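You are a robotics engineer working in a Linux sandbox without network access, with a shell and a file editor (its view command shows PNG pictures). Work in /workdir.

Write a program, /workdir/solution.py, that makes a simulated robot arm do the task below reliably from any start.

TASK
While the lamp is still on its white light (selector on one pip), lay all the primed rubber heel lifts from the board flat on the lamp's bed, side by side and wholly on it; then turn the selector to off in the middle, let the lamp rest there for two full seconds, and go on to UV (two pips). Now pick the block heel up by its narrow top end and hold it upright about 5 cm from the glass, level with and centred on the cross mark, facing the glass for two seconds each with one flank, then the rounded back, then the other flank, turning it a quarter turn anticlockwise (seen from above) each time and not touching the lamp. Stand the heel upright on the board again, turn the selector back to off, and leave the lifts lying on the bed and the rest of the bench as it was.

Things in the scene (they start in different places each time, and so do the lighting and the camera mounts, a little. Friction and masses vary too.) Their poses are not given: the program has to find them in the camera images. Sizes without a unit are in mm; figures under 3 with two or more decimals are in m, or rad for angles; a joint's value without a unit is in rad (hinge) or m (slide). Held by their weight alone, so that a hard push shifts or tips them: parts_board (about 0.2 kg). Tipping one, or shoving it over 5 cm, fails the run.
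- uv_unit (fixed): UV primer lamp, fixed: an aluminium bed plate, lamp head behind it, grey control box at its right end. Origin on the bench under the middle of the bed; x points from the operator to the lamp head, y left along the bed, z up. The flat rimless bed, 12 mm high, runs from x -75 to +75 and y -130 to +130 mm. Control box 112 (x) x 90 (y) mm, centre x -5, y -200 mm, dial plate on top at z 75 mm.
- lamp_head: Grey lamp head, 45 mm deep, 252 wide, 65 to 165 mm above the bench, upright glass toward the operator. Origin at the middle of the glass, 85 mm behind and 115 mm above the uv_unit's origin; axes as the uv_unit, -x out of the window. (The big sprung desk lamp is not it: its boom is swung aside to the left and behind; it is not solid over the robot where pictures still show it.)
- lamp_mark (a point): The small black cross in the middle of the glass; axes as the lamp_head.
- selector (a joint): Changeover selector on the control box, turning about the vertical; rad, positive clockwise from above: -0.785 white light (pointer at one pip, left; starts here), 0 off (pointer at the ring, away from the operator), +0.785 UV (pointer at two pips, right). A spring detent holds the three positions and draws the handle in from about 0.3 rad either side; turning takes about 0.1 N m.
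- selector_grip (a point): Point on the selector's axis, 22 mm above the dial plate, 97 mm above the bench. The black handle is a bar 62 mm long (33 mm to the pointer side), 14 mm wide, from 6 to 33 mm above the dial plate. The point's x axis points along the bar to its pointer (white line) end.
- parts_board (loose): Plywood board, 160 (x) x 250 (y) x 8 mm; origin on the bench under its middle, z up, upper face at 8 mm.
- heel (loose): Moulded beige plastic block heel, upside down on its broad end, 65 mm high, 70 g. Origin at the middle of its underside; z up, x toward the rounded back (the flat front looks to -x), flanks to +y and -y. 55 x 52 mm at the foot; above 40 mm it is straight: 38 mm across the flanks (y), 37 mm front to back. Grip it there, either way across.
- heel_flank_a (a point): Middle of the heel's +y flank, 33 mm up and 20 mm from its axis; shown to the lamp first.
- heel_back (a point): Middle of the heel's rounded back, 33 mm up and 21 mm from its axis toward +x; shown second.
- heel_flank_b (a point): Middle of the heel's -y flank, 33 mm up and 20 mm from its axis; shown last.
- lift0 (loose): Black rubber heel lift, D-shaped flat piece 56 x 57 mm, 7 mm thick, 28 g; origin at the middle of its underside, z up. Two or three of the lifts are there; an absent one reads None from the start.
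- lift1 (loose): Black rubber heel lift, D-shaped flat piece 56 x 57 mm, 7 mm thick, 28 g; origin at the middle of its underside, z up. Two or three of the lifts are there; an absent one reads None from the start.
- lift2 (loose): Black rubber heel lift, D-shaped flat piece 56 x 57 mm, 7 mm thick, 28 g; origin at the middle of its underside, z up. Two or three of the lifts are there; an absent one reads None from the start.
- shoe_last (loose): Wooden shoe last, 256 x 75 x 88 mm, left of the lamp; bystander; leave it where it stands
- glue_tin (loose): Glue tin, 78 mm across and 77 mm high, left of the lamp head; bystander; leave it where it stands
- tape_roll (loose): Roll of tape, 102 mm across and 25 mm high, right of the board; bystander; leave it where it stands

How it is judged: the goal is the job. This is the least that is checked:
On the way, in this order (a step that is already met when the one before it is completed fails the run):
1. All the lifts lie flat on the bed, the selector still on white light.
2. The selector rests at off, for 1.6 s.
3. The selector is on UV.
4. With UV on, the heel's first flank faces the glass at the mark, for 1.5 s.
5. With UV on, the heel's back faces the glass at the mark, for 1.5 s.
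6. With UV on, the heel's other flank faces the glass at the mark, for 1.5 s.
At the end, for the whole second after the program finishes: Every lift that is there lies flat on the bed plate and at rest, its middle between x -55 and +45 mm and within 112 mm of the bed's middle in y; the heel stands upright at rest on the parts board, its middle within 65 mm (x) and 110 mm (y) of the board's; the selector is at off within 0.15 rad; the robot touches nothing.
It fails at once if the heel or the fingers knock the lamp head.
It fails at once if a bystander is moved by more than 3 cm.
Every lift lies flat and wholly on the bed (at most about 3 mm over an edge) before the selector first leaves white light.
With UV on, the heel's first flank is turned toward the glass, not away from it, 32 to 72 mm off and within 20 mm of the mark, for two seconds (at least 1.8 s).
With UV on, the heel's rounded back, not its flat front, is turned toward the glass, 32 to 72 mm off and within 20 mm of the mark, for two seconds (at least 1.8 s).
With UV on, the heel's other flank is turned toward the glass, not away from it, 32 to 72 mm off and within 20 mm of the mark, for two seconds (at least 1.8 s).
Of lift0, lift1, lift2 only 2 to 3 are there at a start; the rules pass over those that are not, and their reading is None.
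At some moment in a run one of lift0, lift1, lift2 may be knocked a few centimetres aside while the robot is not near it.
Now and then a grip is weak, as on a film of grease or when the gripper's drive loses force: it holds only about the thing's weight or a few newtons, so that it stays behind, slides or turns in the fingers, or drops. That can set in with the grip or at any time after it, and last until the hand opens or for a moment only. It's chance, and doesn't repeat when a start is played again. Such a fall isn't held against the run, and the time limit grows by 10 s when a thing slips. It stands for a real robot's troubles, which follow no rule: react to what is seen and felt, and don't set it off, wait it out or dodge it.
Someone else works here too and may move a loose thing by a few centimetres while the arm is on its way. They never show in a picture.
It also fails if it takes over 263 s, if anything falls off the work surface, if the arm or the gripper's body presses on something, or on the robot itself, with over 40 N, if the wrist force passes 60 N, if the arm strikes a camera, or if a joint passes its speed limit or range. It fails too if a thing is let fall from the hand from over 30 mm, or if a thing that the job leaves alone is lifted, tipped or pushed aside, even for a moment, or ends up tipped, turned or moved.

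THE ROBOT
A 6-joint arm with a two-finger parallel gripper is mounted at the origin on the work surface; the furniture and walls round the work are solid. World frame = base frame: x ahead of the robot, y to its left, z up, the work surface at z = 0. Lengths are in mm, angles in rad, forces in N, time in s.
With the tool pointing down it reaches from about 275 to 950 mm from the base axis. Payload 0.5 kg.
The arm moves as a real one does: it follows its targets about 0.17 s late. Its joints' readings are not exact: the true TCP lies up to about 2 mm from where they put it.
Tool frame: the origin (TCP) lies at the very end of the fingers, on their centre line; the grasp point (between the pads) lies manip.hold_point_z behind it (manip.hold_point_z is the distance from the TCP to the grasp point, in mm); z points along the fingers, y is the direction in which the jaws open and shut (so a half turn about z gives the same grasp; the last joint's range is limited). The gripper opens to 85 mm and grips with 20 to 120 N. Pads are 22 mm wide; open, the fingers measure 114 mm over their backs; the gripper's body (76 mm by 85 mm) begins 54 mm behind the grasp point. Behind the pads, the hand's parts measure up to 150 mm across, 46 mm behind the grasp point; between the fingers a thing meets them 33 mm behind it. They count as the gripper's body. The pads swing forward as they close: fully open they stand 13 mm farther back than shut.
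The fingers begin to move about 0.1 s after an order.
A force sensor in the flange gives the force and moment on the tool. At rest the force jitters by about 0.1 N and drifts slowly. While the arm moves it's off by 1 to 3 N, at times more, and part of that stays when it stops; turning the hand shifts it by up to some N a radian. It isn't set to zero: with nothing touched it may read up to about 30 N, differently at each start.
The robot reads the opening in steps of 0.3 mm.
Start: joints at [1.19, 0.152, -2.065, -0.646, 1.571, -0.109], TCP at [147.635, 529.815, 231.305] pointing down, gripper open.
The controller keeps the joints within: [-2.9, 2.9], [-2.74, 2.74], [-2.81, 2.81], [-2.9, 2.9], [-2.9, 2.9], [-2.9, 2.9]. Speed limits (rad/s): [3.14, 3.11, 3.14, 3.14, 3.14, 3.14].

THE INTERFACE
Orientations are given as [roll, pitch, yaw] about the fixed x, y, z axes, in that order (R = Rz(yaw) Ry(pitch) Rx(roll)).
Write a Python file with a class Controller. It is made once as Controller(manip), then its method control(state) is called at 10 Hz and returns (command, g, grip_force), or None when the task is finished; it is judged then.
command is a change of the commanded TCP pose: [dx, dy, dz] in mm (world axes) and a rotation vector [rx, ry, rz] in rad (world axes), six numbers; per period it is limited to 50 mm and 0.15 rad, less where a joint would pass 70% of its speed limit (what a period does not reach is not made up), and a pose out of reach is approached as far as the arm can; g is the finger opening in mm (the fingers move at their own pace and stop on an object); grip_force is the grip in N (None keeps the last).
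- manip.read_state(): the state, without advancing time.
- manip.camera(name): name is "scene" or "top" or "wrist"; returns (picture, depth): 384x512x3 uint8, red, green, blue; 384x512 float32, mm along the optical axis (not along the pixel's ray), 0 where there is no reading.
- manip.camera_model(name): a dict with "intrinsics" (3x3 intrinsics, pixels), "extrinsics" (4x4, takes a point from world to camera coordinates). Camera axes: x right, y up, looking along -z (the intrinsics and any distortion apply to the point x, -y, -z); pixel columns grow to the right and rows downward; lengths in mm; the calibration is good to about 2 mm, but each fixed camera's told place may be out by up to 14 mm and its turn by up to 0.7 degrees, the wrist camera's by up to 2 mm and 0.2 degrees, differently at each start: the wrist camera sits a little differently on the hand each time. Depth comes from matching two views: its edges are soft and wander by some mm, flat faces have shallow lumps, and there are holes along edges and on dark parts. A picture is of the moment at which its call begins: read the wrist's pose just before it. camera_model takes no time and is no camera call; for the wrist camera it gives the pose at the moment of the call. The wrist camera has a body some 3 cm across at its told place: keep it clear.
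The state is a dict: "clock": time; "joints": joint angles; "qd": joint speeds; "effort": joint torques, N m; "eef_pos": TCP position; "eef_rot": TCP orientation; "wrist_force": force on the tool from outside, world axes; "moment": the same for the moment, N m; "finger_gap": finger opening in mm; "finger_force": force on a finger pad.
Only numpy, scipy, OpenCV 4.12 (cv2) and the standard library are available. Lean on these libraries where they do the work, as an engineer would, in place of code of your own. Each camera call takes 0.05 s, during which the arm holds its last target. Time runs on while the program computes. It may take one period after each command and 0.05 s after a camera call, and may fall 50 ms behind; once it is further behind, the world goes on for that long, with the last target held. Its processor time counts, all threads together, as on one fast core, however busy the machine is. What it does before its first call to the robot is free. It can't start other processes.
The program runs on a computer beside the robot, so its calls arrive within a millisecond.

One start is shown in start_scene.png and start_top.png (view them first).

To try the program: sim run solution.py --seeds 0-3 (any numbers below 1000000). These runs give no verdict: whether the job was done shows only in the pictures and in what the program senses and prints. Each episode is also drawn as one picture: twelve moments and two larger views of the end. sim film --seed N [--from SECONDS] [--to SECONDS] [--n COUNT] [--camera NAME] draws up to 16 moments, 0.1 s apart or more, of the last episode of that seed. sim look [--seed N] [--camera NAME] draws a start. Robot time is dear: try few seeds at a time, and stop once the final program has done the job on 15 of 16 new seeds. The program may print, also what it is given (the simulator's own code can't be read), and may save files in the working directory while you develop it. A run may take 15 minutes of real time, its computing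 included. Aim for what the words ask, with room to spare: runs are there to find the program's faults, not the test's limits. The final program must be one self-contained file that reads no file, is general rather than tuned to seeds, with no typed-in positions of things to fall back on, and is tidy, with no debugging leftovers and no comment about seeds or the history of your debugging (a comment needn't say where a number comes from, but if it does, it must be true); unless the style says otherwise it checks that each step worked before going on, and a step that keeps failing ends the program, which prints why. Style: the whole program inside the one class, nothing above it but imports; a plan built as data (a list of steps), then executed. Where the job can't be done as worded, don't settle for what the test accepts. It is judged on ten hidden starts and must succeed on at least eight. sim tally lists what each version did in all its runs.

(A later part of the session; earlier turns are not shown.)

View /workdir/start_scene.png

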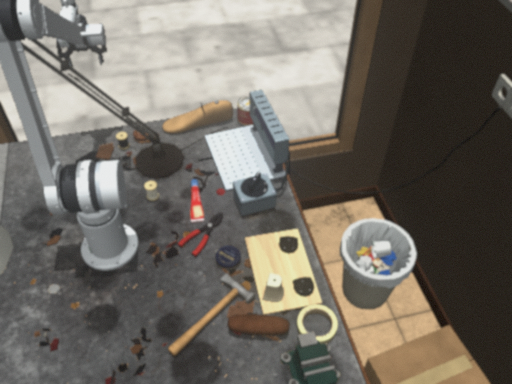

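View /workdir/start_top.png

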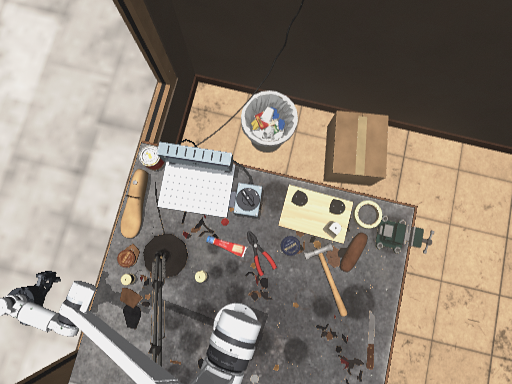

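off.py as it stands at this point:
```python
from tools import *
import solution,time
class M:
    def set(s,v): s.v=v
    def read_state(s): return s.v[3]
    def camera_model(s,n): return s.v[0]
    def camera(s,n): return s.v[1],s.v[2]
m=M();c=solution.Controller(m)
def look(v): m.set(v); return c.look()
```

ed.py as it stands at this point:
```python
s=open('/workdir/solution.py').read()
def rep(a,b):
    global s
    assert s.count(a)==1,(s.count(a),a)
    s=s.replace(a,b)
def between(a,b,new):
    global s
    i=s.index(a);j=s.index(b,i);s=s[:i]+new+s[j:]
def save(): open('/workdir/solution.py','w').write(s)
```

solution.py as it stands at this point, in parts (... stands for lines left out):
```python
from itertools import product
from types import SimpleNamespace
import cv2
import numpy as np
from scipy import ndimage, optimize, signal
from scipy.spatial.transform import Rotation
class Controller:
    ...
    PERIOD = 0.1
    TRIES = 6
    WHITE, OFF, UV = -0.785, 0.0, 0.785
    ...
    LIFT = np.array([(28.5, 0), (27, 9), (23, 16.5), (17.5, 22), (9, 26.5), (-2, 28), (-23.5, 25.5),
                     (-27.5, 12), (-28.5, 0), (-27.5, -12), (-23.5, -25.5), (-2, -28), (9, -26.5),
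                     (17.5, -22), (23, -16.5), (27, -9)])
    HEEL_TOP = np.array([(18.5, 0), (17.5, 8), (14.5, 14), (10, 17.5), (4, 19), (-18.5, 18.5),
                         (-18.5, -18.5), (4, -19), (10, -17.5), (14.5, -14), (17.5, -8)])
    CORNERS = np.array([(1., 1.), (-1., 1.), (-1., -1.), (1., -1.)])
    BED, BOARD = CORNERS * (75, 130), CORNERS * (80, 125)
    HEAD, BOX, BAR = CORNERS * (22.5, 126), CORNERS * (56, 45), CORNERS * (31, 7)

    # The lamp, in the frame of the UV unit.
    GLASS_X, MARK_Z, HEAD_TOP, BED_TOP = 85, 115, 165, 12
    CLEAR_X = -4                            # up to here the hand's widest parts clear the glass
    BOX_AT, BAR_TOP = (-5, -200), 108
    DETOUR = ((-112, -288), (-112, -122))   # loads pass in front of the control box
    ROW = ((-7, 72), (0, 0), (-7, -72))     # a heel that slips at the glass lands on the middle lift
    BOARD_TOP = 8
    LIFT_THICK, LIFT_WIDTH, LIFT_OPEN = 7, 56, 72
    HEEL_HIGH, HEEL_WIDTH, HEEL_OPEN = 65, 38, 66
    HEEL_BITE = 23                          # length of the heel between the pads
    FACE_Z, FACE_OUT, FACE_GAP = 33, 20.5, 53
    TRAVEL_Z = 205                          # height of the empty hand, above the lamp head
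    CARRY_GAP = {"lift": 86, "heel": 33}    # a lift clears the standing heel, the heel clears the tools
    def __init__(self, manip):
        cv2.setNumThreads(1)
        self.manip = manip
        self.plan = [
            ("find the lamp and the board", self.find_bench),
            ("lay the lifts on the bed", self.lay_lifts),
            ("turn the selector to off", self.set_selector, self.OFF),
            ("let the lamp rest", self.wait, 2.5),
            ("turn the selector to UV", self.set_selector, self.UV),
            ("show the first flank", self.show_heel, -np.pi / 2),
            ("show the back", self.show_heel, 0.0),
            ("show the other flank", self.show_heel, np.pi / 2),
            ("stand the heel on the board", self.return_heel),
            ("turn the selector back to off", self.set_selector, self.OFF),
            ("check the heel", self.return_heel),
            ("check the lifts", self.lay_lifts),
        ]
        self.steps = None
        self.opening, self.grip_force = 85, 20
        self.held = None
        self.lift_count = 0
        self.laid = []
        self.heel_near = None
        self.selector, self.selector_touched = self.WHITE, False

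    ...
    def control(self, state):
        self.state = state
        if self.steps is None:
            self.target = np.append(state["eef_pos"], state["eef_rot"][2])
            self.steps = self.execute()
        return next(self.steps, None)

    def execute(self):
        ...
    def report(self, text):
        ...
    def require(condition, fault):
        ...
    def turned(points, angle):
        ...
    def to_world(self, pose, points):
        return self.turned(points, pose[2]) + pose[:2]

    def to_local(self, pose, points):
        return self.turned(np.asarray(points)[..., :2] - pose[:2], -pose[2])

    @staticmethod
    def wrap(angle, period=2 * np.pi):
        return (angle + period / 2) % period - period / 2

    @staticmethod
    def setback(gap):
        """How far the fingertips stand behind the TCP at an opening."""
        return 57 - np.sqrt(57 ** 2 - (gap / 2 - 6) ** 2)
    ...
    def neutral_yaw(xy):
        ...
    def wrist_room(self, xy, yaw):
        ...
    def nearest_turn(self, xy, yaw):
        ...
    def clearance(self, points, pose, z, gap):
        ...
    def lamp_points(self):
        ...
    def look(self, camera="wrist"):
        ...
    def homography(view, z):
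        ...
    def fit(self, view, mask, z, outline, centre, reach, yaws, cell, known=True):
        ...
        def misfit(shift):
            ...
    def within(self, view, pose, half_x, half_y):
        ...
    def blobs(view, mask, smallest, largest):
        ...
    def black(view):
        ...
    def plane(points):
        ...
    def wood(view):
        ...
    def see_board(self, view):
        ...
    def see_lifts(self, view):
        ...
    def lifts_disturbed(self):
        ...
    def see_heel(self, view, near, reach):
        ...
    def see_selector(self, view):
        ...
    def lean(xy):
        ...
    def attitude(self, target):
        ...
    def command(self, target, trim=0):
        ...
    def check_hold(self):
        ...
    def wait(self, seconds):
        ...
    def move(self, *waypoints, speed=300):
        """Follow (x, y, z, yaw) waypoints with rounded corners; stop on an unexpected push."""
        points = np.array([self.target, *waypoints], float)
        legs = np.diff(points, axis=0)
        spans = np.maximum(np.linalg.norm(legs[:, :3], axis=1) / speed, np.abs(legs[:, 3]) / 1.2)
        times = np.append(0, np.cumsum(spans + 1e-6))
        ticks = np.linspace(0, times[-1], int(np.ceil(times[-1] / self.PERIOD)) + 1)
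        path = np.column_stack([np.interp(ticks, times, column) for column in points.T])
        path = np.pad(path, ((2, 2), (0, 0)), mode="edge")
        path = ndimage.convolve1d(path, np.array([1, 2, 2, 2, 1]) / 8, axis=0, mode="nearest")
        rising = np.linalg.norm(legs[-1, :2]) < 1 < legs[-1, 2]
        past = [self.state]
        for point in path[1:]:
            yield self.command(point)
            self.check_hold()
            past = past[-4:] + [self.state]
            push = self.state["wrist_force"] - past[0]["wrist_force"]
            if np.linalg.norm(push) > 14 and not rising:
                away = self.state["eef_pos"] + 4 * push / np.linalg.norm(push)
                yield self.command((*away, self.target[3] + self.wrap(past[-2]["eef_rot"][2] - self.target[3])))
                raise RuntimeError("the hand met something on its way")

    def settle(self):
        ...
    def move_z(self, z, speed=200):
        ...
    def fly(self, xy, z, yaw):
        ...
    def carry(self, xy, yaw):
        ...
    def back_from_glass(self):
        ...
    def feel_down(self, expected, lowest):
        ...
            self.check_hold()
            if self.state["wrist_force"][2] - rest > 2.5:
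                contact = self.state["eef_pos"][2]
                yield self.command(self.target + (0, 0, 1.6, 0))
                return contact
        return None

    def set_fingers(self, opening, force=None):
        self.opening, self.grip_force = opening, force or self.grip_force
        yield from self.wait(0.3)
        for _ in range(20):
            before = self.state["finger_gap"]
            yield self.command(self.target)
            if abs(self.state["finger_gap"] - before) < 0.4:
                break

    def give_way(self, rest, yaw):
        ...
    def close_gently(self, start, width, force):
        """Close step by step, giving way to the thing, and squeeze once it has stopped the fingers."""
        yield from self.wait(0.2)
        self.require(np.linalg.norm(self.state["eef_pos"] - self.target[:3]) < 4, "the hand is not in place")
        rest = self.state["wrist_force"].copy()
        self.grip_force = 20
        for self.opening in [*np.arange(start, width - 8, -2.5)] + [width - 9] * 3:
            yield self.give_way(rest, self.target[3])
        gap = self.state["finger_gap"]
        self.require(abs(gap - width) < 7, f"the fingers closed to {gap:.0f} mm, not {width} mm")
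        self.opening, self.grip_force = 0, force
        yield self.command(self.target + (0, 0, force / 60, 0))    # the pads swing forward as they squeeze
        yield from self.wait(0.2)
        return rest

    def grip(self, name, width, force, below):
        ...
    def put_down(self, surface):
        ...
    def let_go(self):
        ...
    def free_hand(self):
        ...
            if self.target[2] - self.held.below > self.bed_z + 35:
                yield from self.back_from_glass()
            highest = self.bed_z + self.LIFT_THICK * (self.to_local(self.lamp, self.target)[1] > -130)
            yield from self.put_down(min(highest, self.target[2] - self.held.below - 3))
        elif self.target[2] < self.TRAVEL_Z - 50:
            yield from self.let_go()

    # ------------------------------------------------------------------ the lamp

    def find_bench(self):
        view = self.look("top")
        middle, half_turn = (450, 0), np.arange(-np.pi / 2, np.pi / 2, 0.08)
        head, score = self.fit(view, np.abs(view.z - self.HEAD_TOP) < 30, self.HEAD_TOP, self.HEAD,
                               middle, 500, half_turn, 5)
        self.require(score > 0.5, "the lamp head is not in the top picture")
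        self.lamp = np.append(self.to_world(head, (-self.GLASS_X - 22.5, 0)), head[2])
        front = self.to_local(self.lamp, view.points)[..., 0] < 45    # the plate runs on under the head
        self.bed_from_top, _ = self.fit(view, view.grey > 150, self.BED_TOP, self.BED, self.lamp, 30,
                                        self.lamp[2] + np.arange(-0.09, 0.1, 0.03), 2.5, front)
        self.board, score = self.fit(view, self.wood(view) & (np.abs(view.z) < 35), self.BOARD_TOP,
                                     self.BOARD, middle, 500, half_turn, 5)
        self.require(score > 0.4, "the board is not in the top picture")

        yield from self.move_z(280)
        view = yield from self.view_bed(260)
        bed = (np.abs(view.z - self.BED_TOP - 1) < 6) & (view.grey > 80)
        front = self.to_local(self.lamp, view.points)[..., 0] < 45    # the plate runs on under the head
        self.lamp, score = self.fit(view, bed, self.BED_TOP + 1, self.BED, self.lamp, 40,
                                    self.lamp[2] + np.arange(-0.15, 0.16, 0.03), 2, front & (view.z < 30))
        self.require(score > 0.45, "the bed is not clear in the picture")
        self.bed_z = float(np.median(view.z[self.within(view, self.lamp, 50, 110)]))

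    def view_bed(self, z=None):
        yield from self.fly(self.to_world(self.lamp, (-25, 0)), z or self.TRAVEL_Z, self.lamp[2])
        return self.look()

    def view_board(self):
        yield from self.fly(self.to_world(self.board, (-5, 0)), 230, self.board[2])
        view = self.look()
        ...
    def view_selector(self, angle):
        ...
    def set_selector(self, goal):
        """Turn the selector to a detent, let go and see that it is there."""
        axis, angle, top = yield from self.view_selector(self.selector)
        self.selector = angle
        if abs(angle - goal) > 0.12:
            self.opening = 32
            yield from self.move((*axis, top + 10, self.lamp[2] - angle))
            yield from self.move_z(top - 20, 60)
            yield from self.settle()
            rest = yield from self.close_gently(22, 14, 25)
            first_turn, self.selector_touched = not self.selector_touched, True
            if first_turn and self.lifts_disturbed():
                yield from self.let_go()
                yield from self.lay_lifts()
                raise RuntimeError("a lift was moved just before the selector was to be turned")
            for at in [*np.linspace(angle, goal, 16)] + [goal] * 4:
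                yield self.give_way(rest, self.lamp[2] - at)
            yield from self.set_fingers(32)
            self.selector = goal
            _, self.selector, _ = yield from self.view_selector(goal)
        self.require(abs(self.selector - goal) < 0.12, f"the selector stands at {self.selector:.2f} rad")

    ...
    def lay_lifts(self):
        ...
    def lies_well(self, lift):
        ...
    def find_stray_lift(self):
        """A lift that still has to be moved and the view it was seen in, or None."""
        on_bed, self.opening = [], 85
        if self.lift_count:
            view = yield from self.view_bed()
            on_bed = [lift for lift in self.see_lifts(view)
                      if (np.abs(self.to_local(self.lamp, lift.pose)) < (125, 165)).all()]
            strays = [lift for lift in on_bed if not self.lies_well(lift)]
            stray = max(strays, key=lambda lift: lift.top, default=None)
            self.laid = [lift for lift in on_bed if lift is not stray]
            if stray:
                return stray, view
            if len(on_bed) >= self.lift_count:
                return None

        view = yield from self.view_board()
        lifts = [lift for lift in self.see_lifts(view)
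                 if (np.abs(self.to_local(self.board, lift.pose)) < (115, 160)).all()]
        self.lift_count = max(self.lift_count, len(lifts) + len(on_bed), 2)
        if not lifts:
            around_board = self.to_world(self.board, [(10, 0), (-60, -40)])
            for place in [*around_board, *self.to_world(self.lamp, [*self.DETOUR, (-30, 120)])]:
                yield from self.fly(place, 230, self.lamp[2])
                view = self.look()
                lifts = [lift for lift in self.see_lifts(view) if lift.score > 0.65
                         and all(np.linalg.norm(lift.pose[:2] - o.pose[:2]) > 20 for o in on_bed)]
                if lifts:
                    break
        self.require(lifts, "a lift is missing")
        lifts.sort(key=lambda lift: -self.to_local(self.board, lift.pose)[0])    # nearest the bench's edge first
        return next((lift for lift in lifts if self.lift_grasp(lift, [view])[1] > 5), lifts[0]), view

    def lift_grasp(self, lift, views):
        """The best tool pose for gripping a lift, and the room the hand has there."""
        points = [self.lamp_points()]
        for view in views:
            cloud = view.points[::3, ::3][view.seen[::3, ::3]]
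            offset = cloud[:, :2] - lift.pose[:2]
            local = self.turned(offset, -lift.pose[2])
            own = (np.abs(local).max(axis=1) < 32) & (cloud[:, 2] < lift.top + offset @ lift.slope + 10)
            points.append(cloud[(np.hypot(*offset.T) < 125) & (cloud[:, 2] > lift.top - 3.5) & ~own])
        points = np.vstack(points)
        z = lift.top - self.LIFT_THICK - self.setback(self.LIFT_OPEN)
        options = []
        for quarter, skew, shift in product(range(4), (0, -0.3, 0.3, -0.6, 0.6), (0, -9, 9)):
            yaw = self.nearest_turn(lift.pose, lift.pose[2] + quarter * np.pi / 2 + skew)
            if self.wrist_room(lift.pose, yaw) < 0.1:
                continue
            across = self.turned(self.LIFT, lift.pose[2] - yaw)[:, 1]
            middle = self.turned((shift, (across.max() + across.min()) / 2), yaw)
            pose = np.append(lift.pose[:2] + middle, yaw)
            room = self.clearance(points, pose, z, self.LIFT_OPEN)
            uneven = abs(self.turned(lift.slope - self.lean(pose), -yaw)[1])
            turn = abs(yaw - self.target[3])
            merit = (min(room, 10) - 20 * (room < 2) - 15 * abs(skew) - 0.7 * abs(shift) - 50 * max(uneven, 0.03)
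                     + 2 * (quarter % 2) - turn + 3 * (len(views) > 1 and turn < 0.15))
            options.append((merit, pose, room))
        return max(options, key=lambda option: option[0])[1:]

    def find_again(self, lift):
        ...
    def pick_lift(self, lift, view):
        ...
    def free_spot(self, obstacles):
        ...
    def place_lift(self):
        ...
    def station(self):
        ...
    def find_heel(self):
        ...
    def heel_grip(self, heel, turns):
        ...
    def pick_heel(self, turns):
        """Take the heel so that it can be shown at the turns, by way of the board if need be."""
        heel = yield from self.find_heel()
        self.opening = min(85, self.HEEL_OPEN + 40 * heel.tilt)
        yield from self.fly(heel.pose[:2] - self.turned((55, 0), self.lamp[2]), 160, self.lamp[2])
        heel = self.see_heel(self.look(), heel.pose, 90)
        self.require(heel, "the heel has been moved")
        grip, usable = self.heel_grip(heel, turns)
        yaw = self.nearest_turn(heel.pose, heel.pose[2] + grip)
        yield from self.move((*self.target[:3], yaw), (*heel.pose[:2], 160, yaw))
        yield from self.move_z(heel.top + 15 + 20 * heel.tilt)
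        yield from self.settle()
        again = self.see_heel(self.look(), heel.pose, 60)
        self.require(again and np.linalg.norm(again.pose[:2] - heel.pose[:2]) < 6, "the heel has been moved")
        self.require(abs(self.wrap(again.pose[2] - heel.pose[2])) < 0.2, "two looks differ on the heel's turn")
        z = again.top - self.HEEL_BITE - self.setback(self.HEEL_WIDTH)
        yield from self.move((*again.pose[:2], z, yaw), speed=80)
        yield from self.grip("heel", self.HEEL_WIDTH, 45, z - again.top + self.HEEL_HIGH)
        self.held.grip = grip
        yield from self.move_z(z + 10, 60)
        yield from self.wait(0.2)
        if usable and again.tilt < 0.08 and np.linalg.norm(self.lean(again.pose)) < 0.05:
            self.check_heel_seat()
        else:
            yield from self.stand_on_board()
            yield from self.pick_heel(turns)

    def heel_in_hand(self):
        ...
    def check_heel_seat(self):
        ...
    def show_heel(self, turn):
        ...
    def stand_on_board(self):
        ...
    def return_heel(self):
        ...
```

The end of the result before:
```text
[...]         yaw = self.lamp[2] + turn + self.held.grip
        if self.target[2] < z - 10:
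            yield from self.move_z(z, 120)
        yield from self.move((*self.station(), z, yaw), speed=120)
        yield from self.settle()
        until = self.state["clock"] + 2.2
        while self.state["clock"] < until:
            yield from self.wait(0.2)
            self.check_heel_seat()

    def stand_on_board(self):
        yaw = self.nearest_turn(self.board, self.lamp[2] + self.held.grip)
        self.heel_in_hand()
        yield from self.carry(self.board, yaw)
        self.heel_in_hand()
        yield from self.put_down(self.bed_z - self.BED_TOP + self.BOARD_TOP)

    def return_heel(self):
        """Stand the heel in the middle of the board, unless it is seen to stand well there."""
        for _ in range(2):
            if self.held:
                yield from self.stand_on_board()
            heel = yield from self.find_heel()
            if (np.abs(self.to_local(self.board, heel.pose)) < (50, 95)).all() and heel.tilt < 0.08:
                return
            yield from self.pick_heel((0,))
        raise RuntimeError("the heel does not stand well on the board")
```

```bash
cd /workdir; python3 - <<'E'
from off import *
o=load('06258');c.lamp=o['lamp'];ims=[]
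for k,V in enumerate(o['views']):
    if V[3]['clock']>116:
        h=c.see_heel(look(V),V[3]['eef_pos'],190);print(k,V[3]['clock'],h)
        if len(ims)<3 or h: ims.append(np.hstack([V[1][...,::-1],hcol(V[0],V[2],0,100)]))
ims=(ims+[ims[0]*0]*4)[:4]
cv2.imwrite('m.png',np.vstack([np.hstack(ims[i:i+2]) for i in (0,2)]))
E
sim film --seed 19 --from 116.6 --to 117.7 --n 12 --camera wrist
```

View /workdir/m.png

```text
30 117.1833 None
31 121.9333 None
32 124.3833 None
33 126.1333 None
34 127.7833 None
35 129.1333 None
36 130.6833 None
37 132.8333 None
38 134.5833 None
39 136.2333 None
40 138.6833 None
41 140.9333 None
42 143.1833 None
43 144.6333 None
44 145.9833 None
45 147.3333 None
picture: /workdir/pics/part_5_19.png
```

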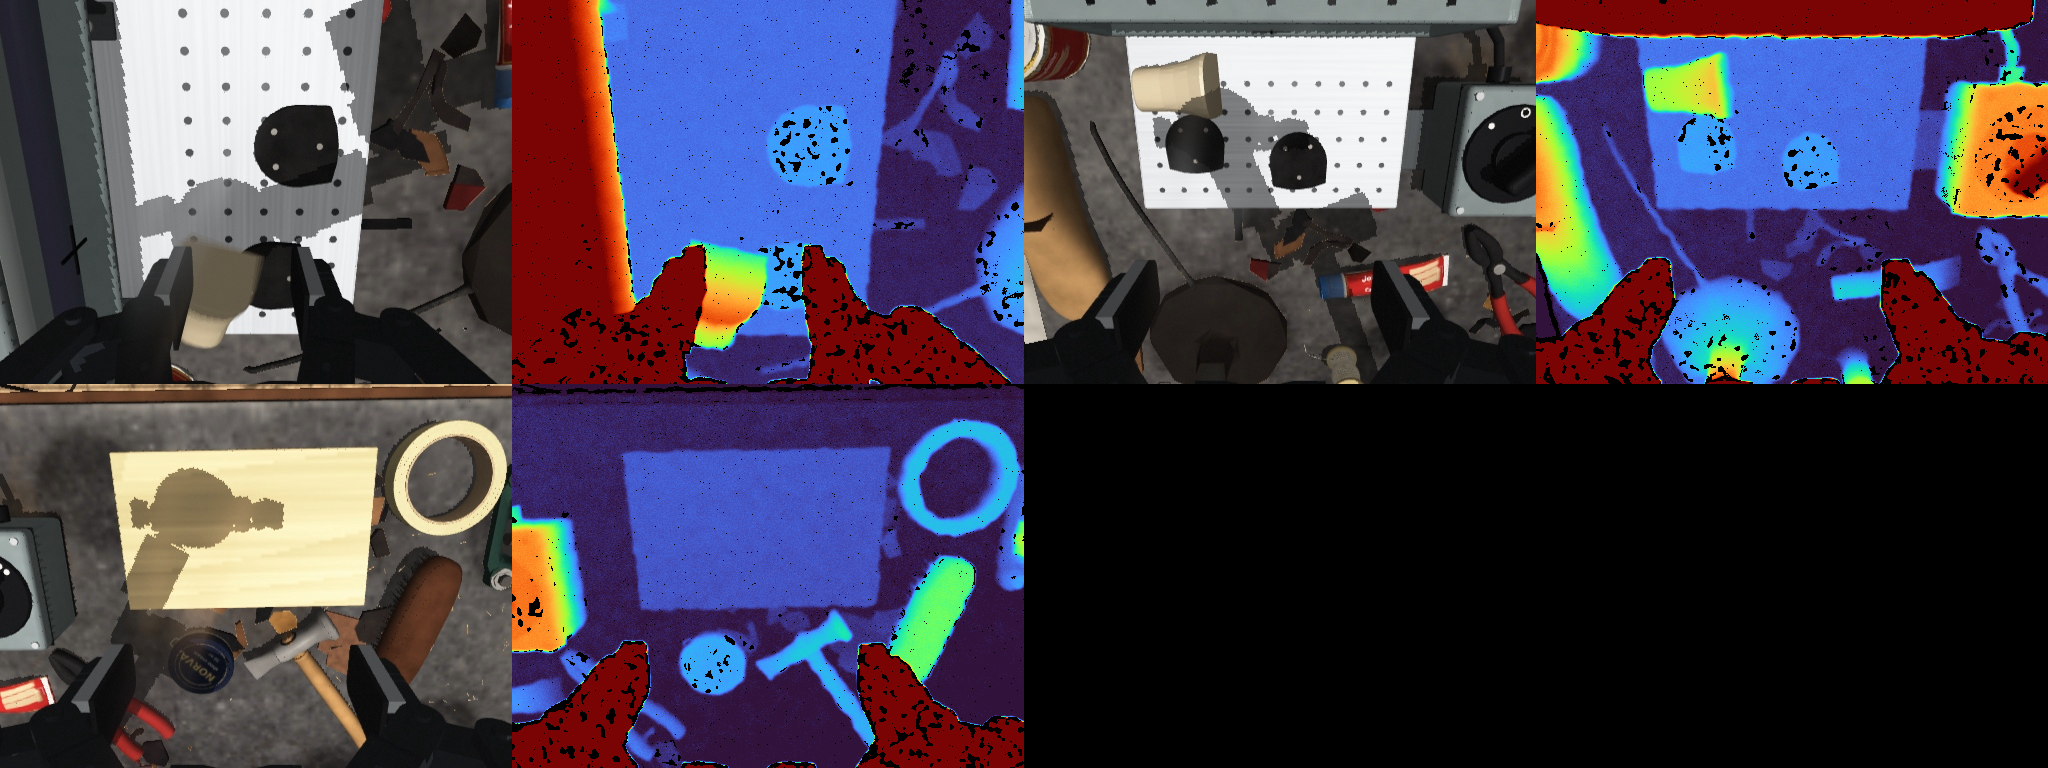

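```bash
cd /workdir; python3 - <<'E'
from ed import *
rep('''        self.require(heel, "the heel has been moved")
''','''        self.require(heel and heel.score > 0.68, "the heel is not seen standing where it was")
''')
rep('''        self.require(again and np.linalg.norm(again.pose[:2] - heel.pose[:2]) < 6, "the heel has been moved")
        self.require(abs(self.wrap(again.pose[2] - heel.pose[2])) < 0.2, "two looks differ on the heel's turn")
''','''        self.require(again and np.linalg.norm(again.pose[:2] - heel.pose[:2]) < 6
                     and abs(self.wrap(again.pose[2] - heel.pose[2])) < 0.2, "two looks at the heel differ")
''')
rep("    HEAD, BOX, BAR = CORNERS * (22.5, 126), CORNERS * (56, 45), CORNERS * (31, 7)","    HEAD, BAR = CORNERS * (22.5, 126), CORNERS * (31, 7)")
rep('''    def wrap(angle, period=2 * np.pi):
        return (angle + period / 2) % period - period / 2''','''    def wrap(angle):
        return (angle + np.pi) % (2 * np.pi) - np.pi''')
rep("            self.selector = goal\n","")
rep('''        for self.opening in [*np.arange(start, width - 8, -2.5)] + [width - 9] * 3:
''','''        for opening in [*np.arange(start, width - 8, -2.5)] + [width - 9] * 3:
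            self.opening = opening
''')
rep('''        lifts.sort(key=lambda lift: -self.to_local(self.board, lift.pose)[0])    # nearest the bench's edge first
''','''        # Lifts near the bench's edge go first, unless the hand has little room there.
        lifts.sort(key=lambda lift: -self.to_local(self.board, lift.pose)[0])
''')
rep('''            merit = (min(room, 10) - 20 * (room < 2) - 15 * abs(skew) - 0.7 * abs(shift) - 50 * max(uneven, 0.03)
                     + 2 * (quarter % 2) - turn + 3 * (len(views) > 1 and turn < 0.15))
''','''            # Room counts most; then a square, central, level grip from front to back; then little turning.
            merit = (min(room, 10) - 20 * (room < 2) - 15 * abs(skew) - 0.7 * abs(shift)
                     - 50 * max(uneven, 0.03) + 2 * (quarter % 2)
                     - turn + 3 * (len(views) > 1 and turn < 0.15))
''')
rep('''                yield self.command((*away, self.target[3] + self.wrap(past[-2]["eef_rot"][2] - self.target[3])))
''','''                unturn = self.wrap(past[-2]["eef_rot"][2] - self.target[3])
                yield self.command((*away, self.target[3] + unturn))
''')
rep('''        self.steps = None
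''','''        self.steps = self.execute()
        self.state = self.target = None      # the target is the commanded (x, y, z, yaw)
        self.lamp = self.board = self.bed_from_top = self.bed_z = None
''')
rep('''        if self.steps is None:
            self.target = np.append(state["eef_pos"], state["eef_rot"][2])
            self.steps = self.execute()
''','''        if self.target is None:
            self.target = np.append(state["eef_pos"], state["eef_rot"][2])
''')
rep("(self.held.name) ","") if 0 else None
rep('''    def view_bed(self, z=None):
        yield from self.fly(self.to_world(self.lamp, (-25, 0)), z or self.TRAVEL_Z, self.lamp[2])''','''    def view_bed(self, z=TRAVEL_Z):
        yield from self.fly(self.to_world(self.lamp, (-25, 0)), z, self.lamp[2])''')
rep('''    def set_fingers(self, opening, force=None):
        self.opening, self.grip_force = opening, force or self.grip_force
''','''    def set_fingers(self, opening):
        self.opening = opening
''')
rep("    # ------------------------------------------------------------------ the lamp\n\n    def find_bench(self):\n",'''    # ------------------------------------------------------------------ the lamp

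    def find_bench(self):
        """Find the lamp and the board roughly from above, then the bed exactly from the wrist."""
''')
rep('''< 45    # the plate runs on under the head
        self.lamp, score''','''< 45
        self.lamp, score''')
save()
E
awk 'length>112' solution.py; sed -n 305,600p solution.py; python3 - <<'E'
from off import *
import copy
o=load('06258');V=o['views'];m.set(V[0]);c.state=V[0][3];c.target=np.array([0,500,200,0.]);next(c.find_bench());c.lamp=o['lamp']
k=[i for i,v in enumerate(V) if v[4]=='top'][1];L=c.see_lifts(look(V[k-2]));m.set(V[k])
for d in ((0,0),(5,5),(-20,0),(0,20),(25,25)):
    c.laid=copy.deepcopy(L);c.laid[0].pose[:2]+=d;print(len(L),d,c.lifts_disturbed())
E
```

```text
            spots = centre + self.turned(self.LIFT, lift.pose[2]) * np.array([0.3, 0.5, 0.7])[:, None, None]
            u, v, w = self.homography(view, lift.top) @ np.vstack([*spots.reshape(-1, 2).T, np.ones(48)])
            at = np.round(v / w).astype(int), np.round(u / w).astype(int)
            if np.mean(~self.black(view)[at] & (view.z[at] < 50)) > 0.2:
                return True
        return False

    def see_heel(self, view, near, reach):
        """The heel, if it stands near a place, measured in the plane of its top face."""
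        close = view.seen & (np.linalg.norm(view.points[..., :2] - near[:2], axis=2) < reach)
        high = close & (view.z > 45) & (view.z < 100) & (view.grey > 45)
        high &= ~self.within(view, np.append(self.to_world(self.lamp, self.BOX_AT), self.lamp[2]), 62, 51)
        heels = []
        for blob in self.blobs(view, ndimage.binary_fill_holes(high), 700, 4500):
            points = view.points[blob]
            on_face = points[:, 2] > np.percentile(points[:, 2], 95) - 10
            for _ in range(3):
                middle = points[on_face].mean(axis=0)
                core = points[np.linalg.norm(points - middle, axis=1) < 11]
                rise, *slope = self.plane(core - middle)
                on_face = (points - middle) @ (-slope[0], -slope[1], 1) - rise > -4
            face = np.eye(4)
            face[:3, :3] = Rotation.align_vectors([(-slope[0], -slope[1], 1)], [(0, 0, 1)])[0].as_matrix()
            face[:3, 3] = middle + (0, 0, rise)
            level = (view.points - face[:3, 3]) @ face[:3, 2]
            from_face = SimpleNamespace(K=view.K, E=view.E @ face, seen=view.seen)
            pose, score = self.fit(from_face, blob & (level > -8), 0, self.HEEL_TOP, (0, 0), 8,
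                                   np.arange(0, 6.28, 0.1), 0.8)
            waist = face @ (*pose[:2], -self.HEEL_BITE / 2, 1)
            if score > 0.55 and np.hypot(*slope) < 0.7:
                heels.append(SimpleNamespace(pose=np.append(waist[:2], pose[2]), top=face[2, 3], score=score,
                                             slope=np.array(slope), tilt=np.hypot(*slope)))
        return max(heels, key=lambda heel: heel.score, default=None)

    def see_selector(self, view):
        """The selector's axis, its angle and the height of the top of its bar."""
        guess = self.to_world(self.lamp, self.BOX_AT)
        bar = self.within(view, np.append(guess, 0), 45, 45) & (np.abs(view.z - self.BAR_TOP) < 12)
        self.require(bar.sum() > 200, "the selector is not in sight")
        top = np.percentile(view.z[bar], 70)
        pose, score = self.fit(view, bar, top, self.BAR, guess, 12,
                               self.lamp[2] + np.arange(-1.2, 1.21, 0.08), 1)
        self.require(score > 0.4, "the selector's bar is not clear in the picture")
        return self.to_world(pose, (-2, 0)), self.lamp[2] - pose[2], top

    # ------------------------------------------------------------------ moving

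    @staticmethod
    def lean(xy):
        """The slope of the plane of the fingertips: near the base the tool must point inward."""
        radius = np.hypot(xy[0], xy[1])
        return -np.clip((312 - radius) / 250, 0, 0.35) * np.asarray(xy[:2]) / radius

    def attitude(self, target):
        lean = self.lean(target)
        return Rotation.from_rotvec((lean[1], -lean[0], 0)) * Rotation.from_euler("xz", (np.pi, target[3]))

    def command(self, target, trim=0):
        turn = self.attitude(target) * self.attitude(self.target).inv()
        change = np.append(np.subtract(target[:3], self.target[:3]), turn.as_rotvec())
        self.target = np.array(target, float)
        return change + trim, self.opening, self.grip_force

    def check_hold(self):
        if self.held and self.held.name == "heel":
            self.heel_near = self.target[:2]
        if self.held and self.state["finger_gap"] < self.held.gap - 8:
            name, self.held = self.held.name, None
            raise RuntimeError(f"the {name} slipped out of the fingers")

    def wait(self, seconds):
        until = self.state["clock"] + seconds
        while self.state["clock"] < until - 1e-3:
            yield self.command(self.target)
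            self.check_hold()

    def move(self, *waypoints, speed=300):
        """Follow (x, y, z, yaw) waypoints with rounded corners; stop on an unexpected push."""
        points = np.array([self.target, *waypoints], float)
        legs = np.diff(points, axis=0)
        spans = np.maximum(np.linalg.norm(legs[:, :3], axis=1) / speed, np.abs(legs[:, 3]) / 1.2)
        times = np.append(0, np.cumsum(spans + 1e-6))
        ticks = np.linspace(0, times[-1], int(np.ceil(times[-1] / self.PERIOD)) + 1)
        path = np.column_stack([np.interp(ticks, times, column) for column in points.T])
        path = np.pad(path, ((2, 2), (0, 0)), mode="edge")
        path = ndimage.convolve1d(path, np.array([1, 2, 2, 2, 1]) / 8, axis=0, mode="nearest")
        rising = np.linalg.norm(legs[-1, :2]) < 1 < legs[-1, 2]
        past = [self.state]
        for point in path[1:]:
            yield self.command(point)
            self.check_hold()
            past = past[-4:] + [self.state]
            push = self.state["wrist_force"] - past[0]["wrist_force"]
            if np.linalg.norm(push) > 14 and not rising:
                away = self.state["eef_pos"] + 4 * push / np.linalg.norm(push)
                unturn = self.wrap(past[-2]["eef_rot"][2] - self.target[3])
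                yield self.command((*away, self.target[3] + unturn))
                raise RuntimeError("the hand met something on its way")

    def settle(self):
        """Let the arm catch up, then take out what is left of its error."""
        yield from self.wait(0.4)
        error = self.attitude(self.target) * Rotation.from_euler("xyz", self.state["eef_rot"]).inv()
        trim = np.append(self.target[:3] - self.state["eef_pos"], error.as_rotvec())
        if np.linalg.norm(trim[:3]) > 1 or np.linalg.norm(trim[3:]) > 0.01:
            yield self.command(self.target, trim)
            yield from self.wait(0.2)

    def move_z(self, z, speed=200):
        yield from self.move((*self.target[:2], z, self.target[3]), speed=speed)

    def fly(self, xy, z, yaw):
        """Take the empty hand to a place, above everything on the bench."""
        if np.linalg.norm(self.target[:2] - xy[:2]) > 12 or abs(self.target[3] - yaw) > 0.2:
            if self.target[2] < self.TRAVEL_Z - 1:
                yield from self.move_z(self.TRAVEL_Z, 300)
            yield from self.move((*xy[:2], max(z, self.TRAVEL_Z), yaw), speed=350)
        if np.abs(self.target - (*xy[:2], z, yaw)).max() > 1e-3:
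            yield from self.move((*xy[:2], z, yaw))
        yield from self.settle()

    def carry(self, xy, yaw):
        """Take the load to a place, low over the bench and round the control box."""
        level = self.CARRY_GAP[self.held.name] + self.held.below
        if self.target[2] < level - 1:
            yield from self.move_z(level, 120)
        yield from self.back_from_glass()
        if self.target[2] > level + 1:
            yield from self.move_z(level, 120)
        here, there = self.to_local(self.lamp, self.target)[1], self.to_local(self.lamp, xy)[1]
        route = [point for point in self.DETOUR if min(here, there) < point[1] < max(here, there)]
        route.sort(key=lambda point: abs(point[1] - here))
        places = [*(self.to_world(self.lamp, point) for point in route), xy[:2]]
        along = np.cumsum(np.linalg.norm(np.diff([self.target[:2], *places], axis=0), axis=1)) + 1e-6
        yaws = self.target[3] + (yaw - self.target[3]) * along / along[-1]
        yield from self.move(*((*place, level, turn) for place, turn in zip(places, yaws)), speed=200)
        yield from self.settle()

    def back_from_glass(self):
        """Over the bed, draw back to where the hand can turn and sink without meeting the lamp head."""
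        x, y = self.to_local(self.lamp, self.target)
        if x > self.CLEAR_X + 1 and y > -160:
            yield from self.move((*self.to_world(self.lamp, (self.CLEAR_X, y)), *self.target[2:]), speed=120)

    def feel_down(self, expected, lowest):
        """Creep down onto a surface; the TCP's height at contact, or None if there is none."""
        yield from self.move_z(expected + 3.5, 60)
        yield from self.wait(0.3)
        rest = self.state["wrist_force"][2]
        while self.target[2] > lowest:
            yield self.command(self.target - (0, 0, 0.45, 0))
            self.check_hold()
            if self.state["wrist_force"][2] - rest > 2.5:
                contact = self.state["eef_pos"][2]
                yield self.command(self.target + (0, 0, 1.6, 0))
                return contact
        return None

    def set_fingers(self, opening):
        self.opening = opening
        yield from self.wait(0.3)
        for _ in range(20):
            before = self.state["finger_gap"]
            yield self.command(self.target)
            if abs(self.state["finger_gap"] - before) < 0.4:
                break

    def give_way(self, rest, yaw):
        """A command that lets the hand drift with whatever pushes it beyond the force `rest`."""
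        push = self.state["wrist_force"] - rest
        self.require(np.linalg.norm(push) < 25, "the fingers jam against something")
        give = np.clip(0.03 * (push - np.clip(push, -3, 3)), -0.7, 0.7)
        return self.command((*(self.target[:3] + give), yaw))

    def close_gently(self, start, width, force):
        """Close step by step, giving way to the thing, and squeeze once it has stopped the fingers."""
        yield from self.wait(0.2)
        self.require(np.linalg.norm(self.state["eef_pos"] - self.target[:3]) < 4, "the hand is not in place")
        rest = self.state["wrist_force"].copy()
        self.grip_force = 20
        for opening in [*np.arange(start, width - 8, -2.5)] + [width - 9] * 3:
            self.opening = opening
            yield self.give_way(rest, self.target[3])
        gap = self.state["finger_gap"]
        self.require(abs(gap - width) < 7, f"the fingers closed to {gap:.0f} mm, not {width} mm")
        self.opening, self.grip_force = 0, force
        yield self.command(self.target + (0, 0, force / 60, 0))    # the pads swing forward as they squeeze
        yield from self.wait(0.2)
        return rest

    def grip(self, name, width, force, below):
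        """Take hold of a thing whose lowest point lies `below` under the TCP."""
        start, z = self.opening, self.target[2]
        for _ in range(3):
            yield from self.close_gently(min(start - 3, width + 11), width, force)
            if self.state["finger_force"] > force / 3:
                self.held = SimpleNamespace(name=name, gap=self.state["finger_gap"], below=below)
                return
            self.report(f"the grip on the {name} is weak, gripping again")
            yield from self.set_fingers(start)
            yield from self.move_z(z)
        raise RuntimeError(f"the grip on the {name} stays weak")

    def put_down(self, surface):
        """Lower the load until it is felt to stand on a surface, and let go."""
        expected = surface + self.held.below
        if self.target[2] > expected + 12:
            yield from self.move_z(expected + 12, 120)
        yield from self.feel_down(expected, expected - 15)
        yield from self.let_go()

    def let_go(self):
        self.held = None
        yield from self.set_fingers(min(85, max(self.opening, self.state["finger_gap"] + 12)))
        yield from self.move_z(self.target[2] + 30, 120)

    def free_hand(self):
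        """After a fault: stand any load down where it is and back the hand off."""
        yield from self.wait(0.3)
        if self.held:
            if self.target[2] - self.held.below > self.bed_z + 35:
                yield from self.back_from_glass()
            highest = self.bed_z + self.LIFT_THICK * (self.to_local(self.lamp, self.target)[1] > -130)
            yield from self.put_down(min(highest, self.target[2] - self.held.below - 3))
        elif self.target[2] < self.TRAVEL_Z - 50:
            yield from self.let_go()

    # ------------------------------------------------------------------ the lamp

    def find_bench(self):
        """Find the lamp and the board roughly from above, then the bed exactly from the wrist."""
        view = self.look("top")
        middle, half_turn = (450, 0), np.arange(-np.pi / 2, np.pi / 2, 0.08)
        head, score = self.fit(view, np.abs(view.z - self.HEAD_TOP) < 30, self.HEAD_TOP, self.HEAD,
                               middle, 500, half_turn, 5)
        self.require(score > 0.5, "the lamp head is not in the top picture")
        self.lamp = np.append(self.to_world(head, (-self.GLASS_X - 22.5, 0)), head[2])
        front = self.to_local(self.lamp, view.points)[..., 0] < 45    # the plate runs on under the head
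        self.bed_from_top, _ = self.fit(view, view.grey > 150, self.BED_TOP, self.BED, self.lamp, 30,
                                        self.lamp[2] + np.arange(-0.09, 0.1, 0.03), 2.5, front)
        self.board, score = self.fit(view, self.wood(view) & (np.abs(view.z) < 35), self.BOARD_TOP,
                                     self.BOARD, middle, 500, half_turn, 5)
        self.require(score > 0.4, "the board is not in the top picture")

        yield from self.move_z(280)
        view = yield from self.view_bed(260)
        bed = (np.abs(view.z - self.BED_TOP - 1) < 6) & (view.grey > 80)
        front = self.to_local(self.lamp, view.points)[..., 0] < 45
        self.lamp, score = self.fit(view, bed, self.BED_TOP + 1, self.BED, self.lamp, 40,
                                    self.lamp[2] + np.arange(-0.15, 0.16, 0.03), 2, front & (view.z < 30))
        self.require(score > 0.45, "the bed is not clear in the picture")
        self.bed_z = float(np.median(view.z[self.within(view, self.lamp, 50, 110)]))

    def view_bed(self, z=TRAVEL_Z):
        yield from self.fly(self.to_world(self.lamp, (-25, 0)), z, self.lamp[2])
        return self.look()

    def view_board(self):
        yield from self.fly(self.to_world(self.board, (-5, 0)), 230, self.board[2])
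        view = self.look()
        self.see_board(view)
        return view

    def view_selector(self, angle):
        self.opening = 50
        yield from self.fly(self.to_world(self.lamp, self.BOX_AT), 145, self.lamp[2] - angle)
        return self.see_selector(self.look())

    def set_selector(self, goal):
        """Turn the selector to a detent, let go and see that it is there."""
        axis, angle, top = yield from self.view_selector(self.selector)
        self.selector = angle
        if abs(angle - goal) > 0.12:
            self.opening = 32
            yield from self.move((*axis, top + 10, self.lamp[2] - angle))
            yield from self.move_z(top - 20, 60)
            yield from self.settle()
            rest = yield from self.close_gently(22, 14, 25)
            first_turn, self.selector_touched = not self.selector_touched, True
            if first_turn and self.lifts_disturbed():
                yield from self.let_go()
                yield from self.lay_lifts()
                raise RuntimeError("a lift was moved just before the selector was to be turned")
            for at in [*np.linspace(angle, goal, 16)] + [goal] * 4:
                yield self.give_way(rest, self.lamp[2] - at)
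            yield from self.set_fingers(32)
            _, self.selector, _ = yield from self.view_selector(goal)
        self.require(abs(self.selector - goal) < 0.12, f"the selector stands at {self.selector:.2f} rad")

    # ------------------------------------------------------------------ the lifts

    def lay_lifts(self):
        """Bring lifts to the bed until all of them are seen to lie well on it."""
        for _ in range(8):
            stray = yield from self.find_stray_lift()
            if stray is None:
2 (0, 0) False
2 (5, 5) False
2 (-20, 0) True
2 (0, 20) True
2 (25, 25) True
```

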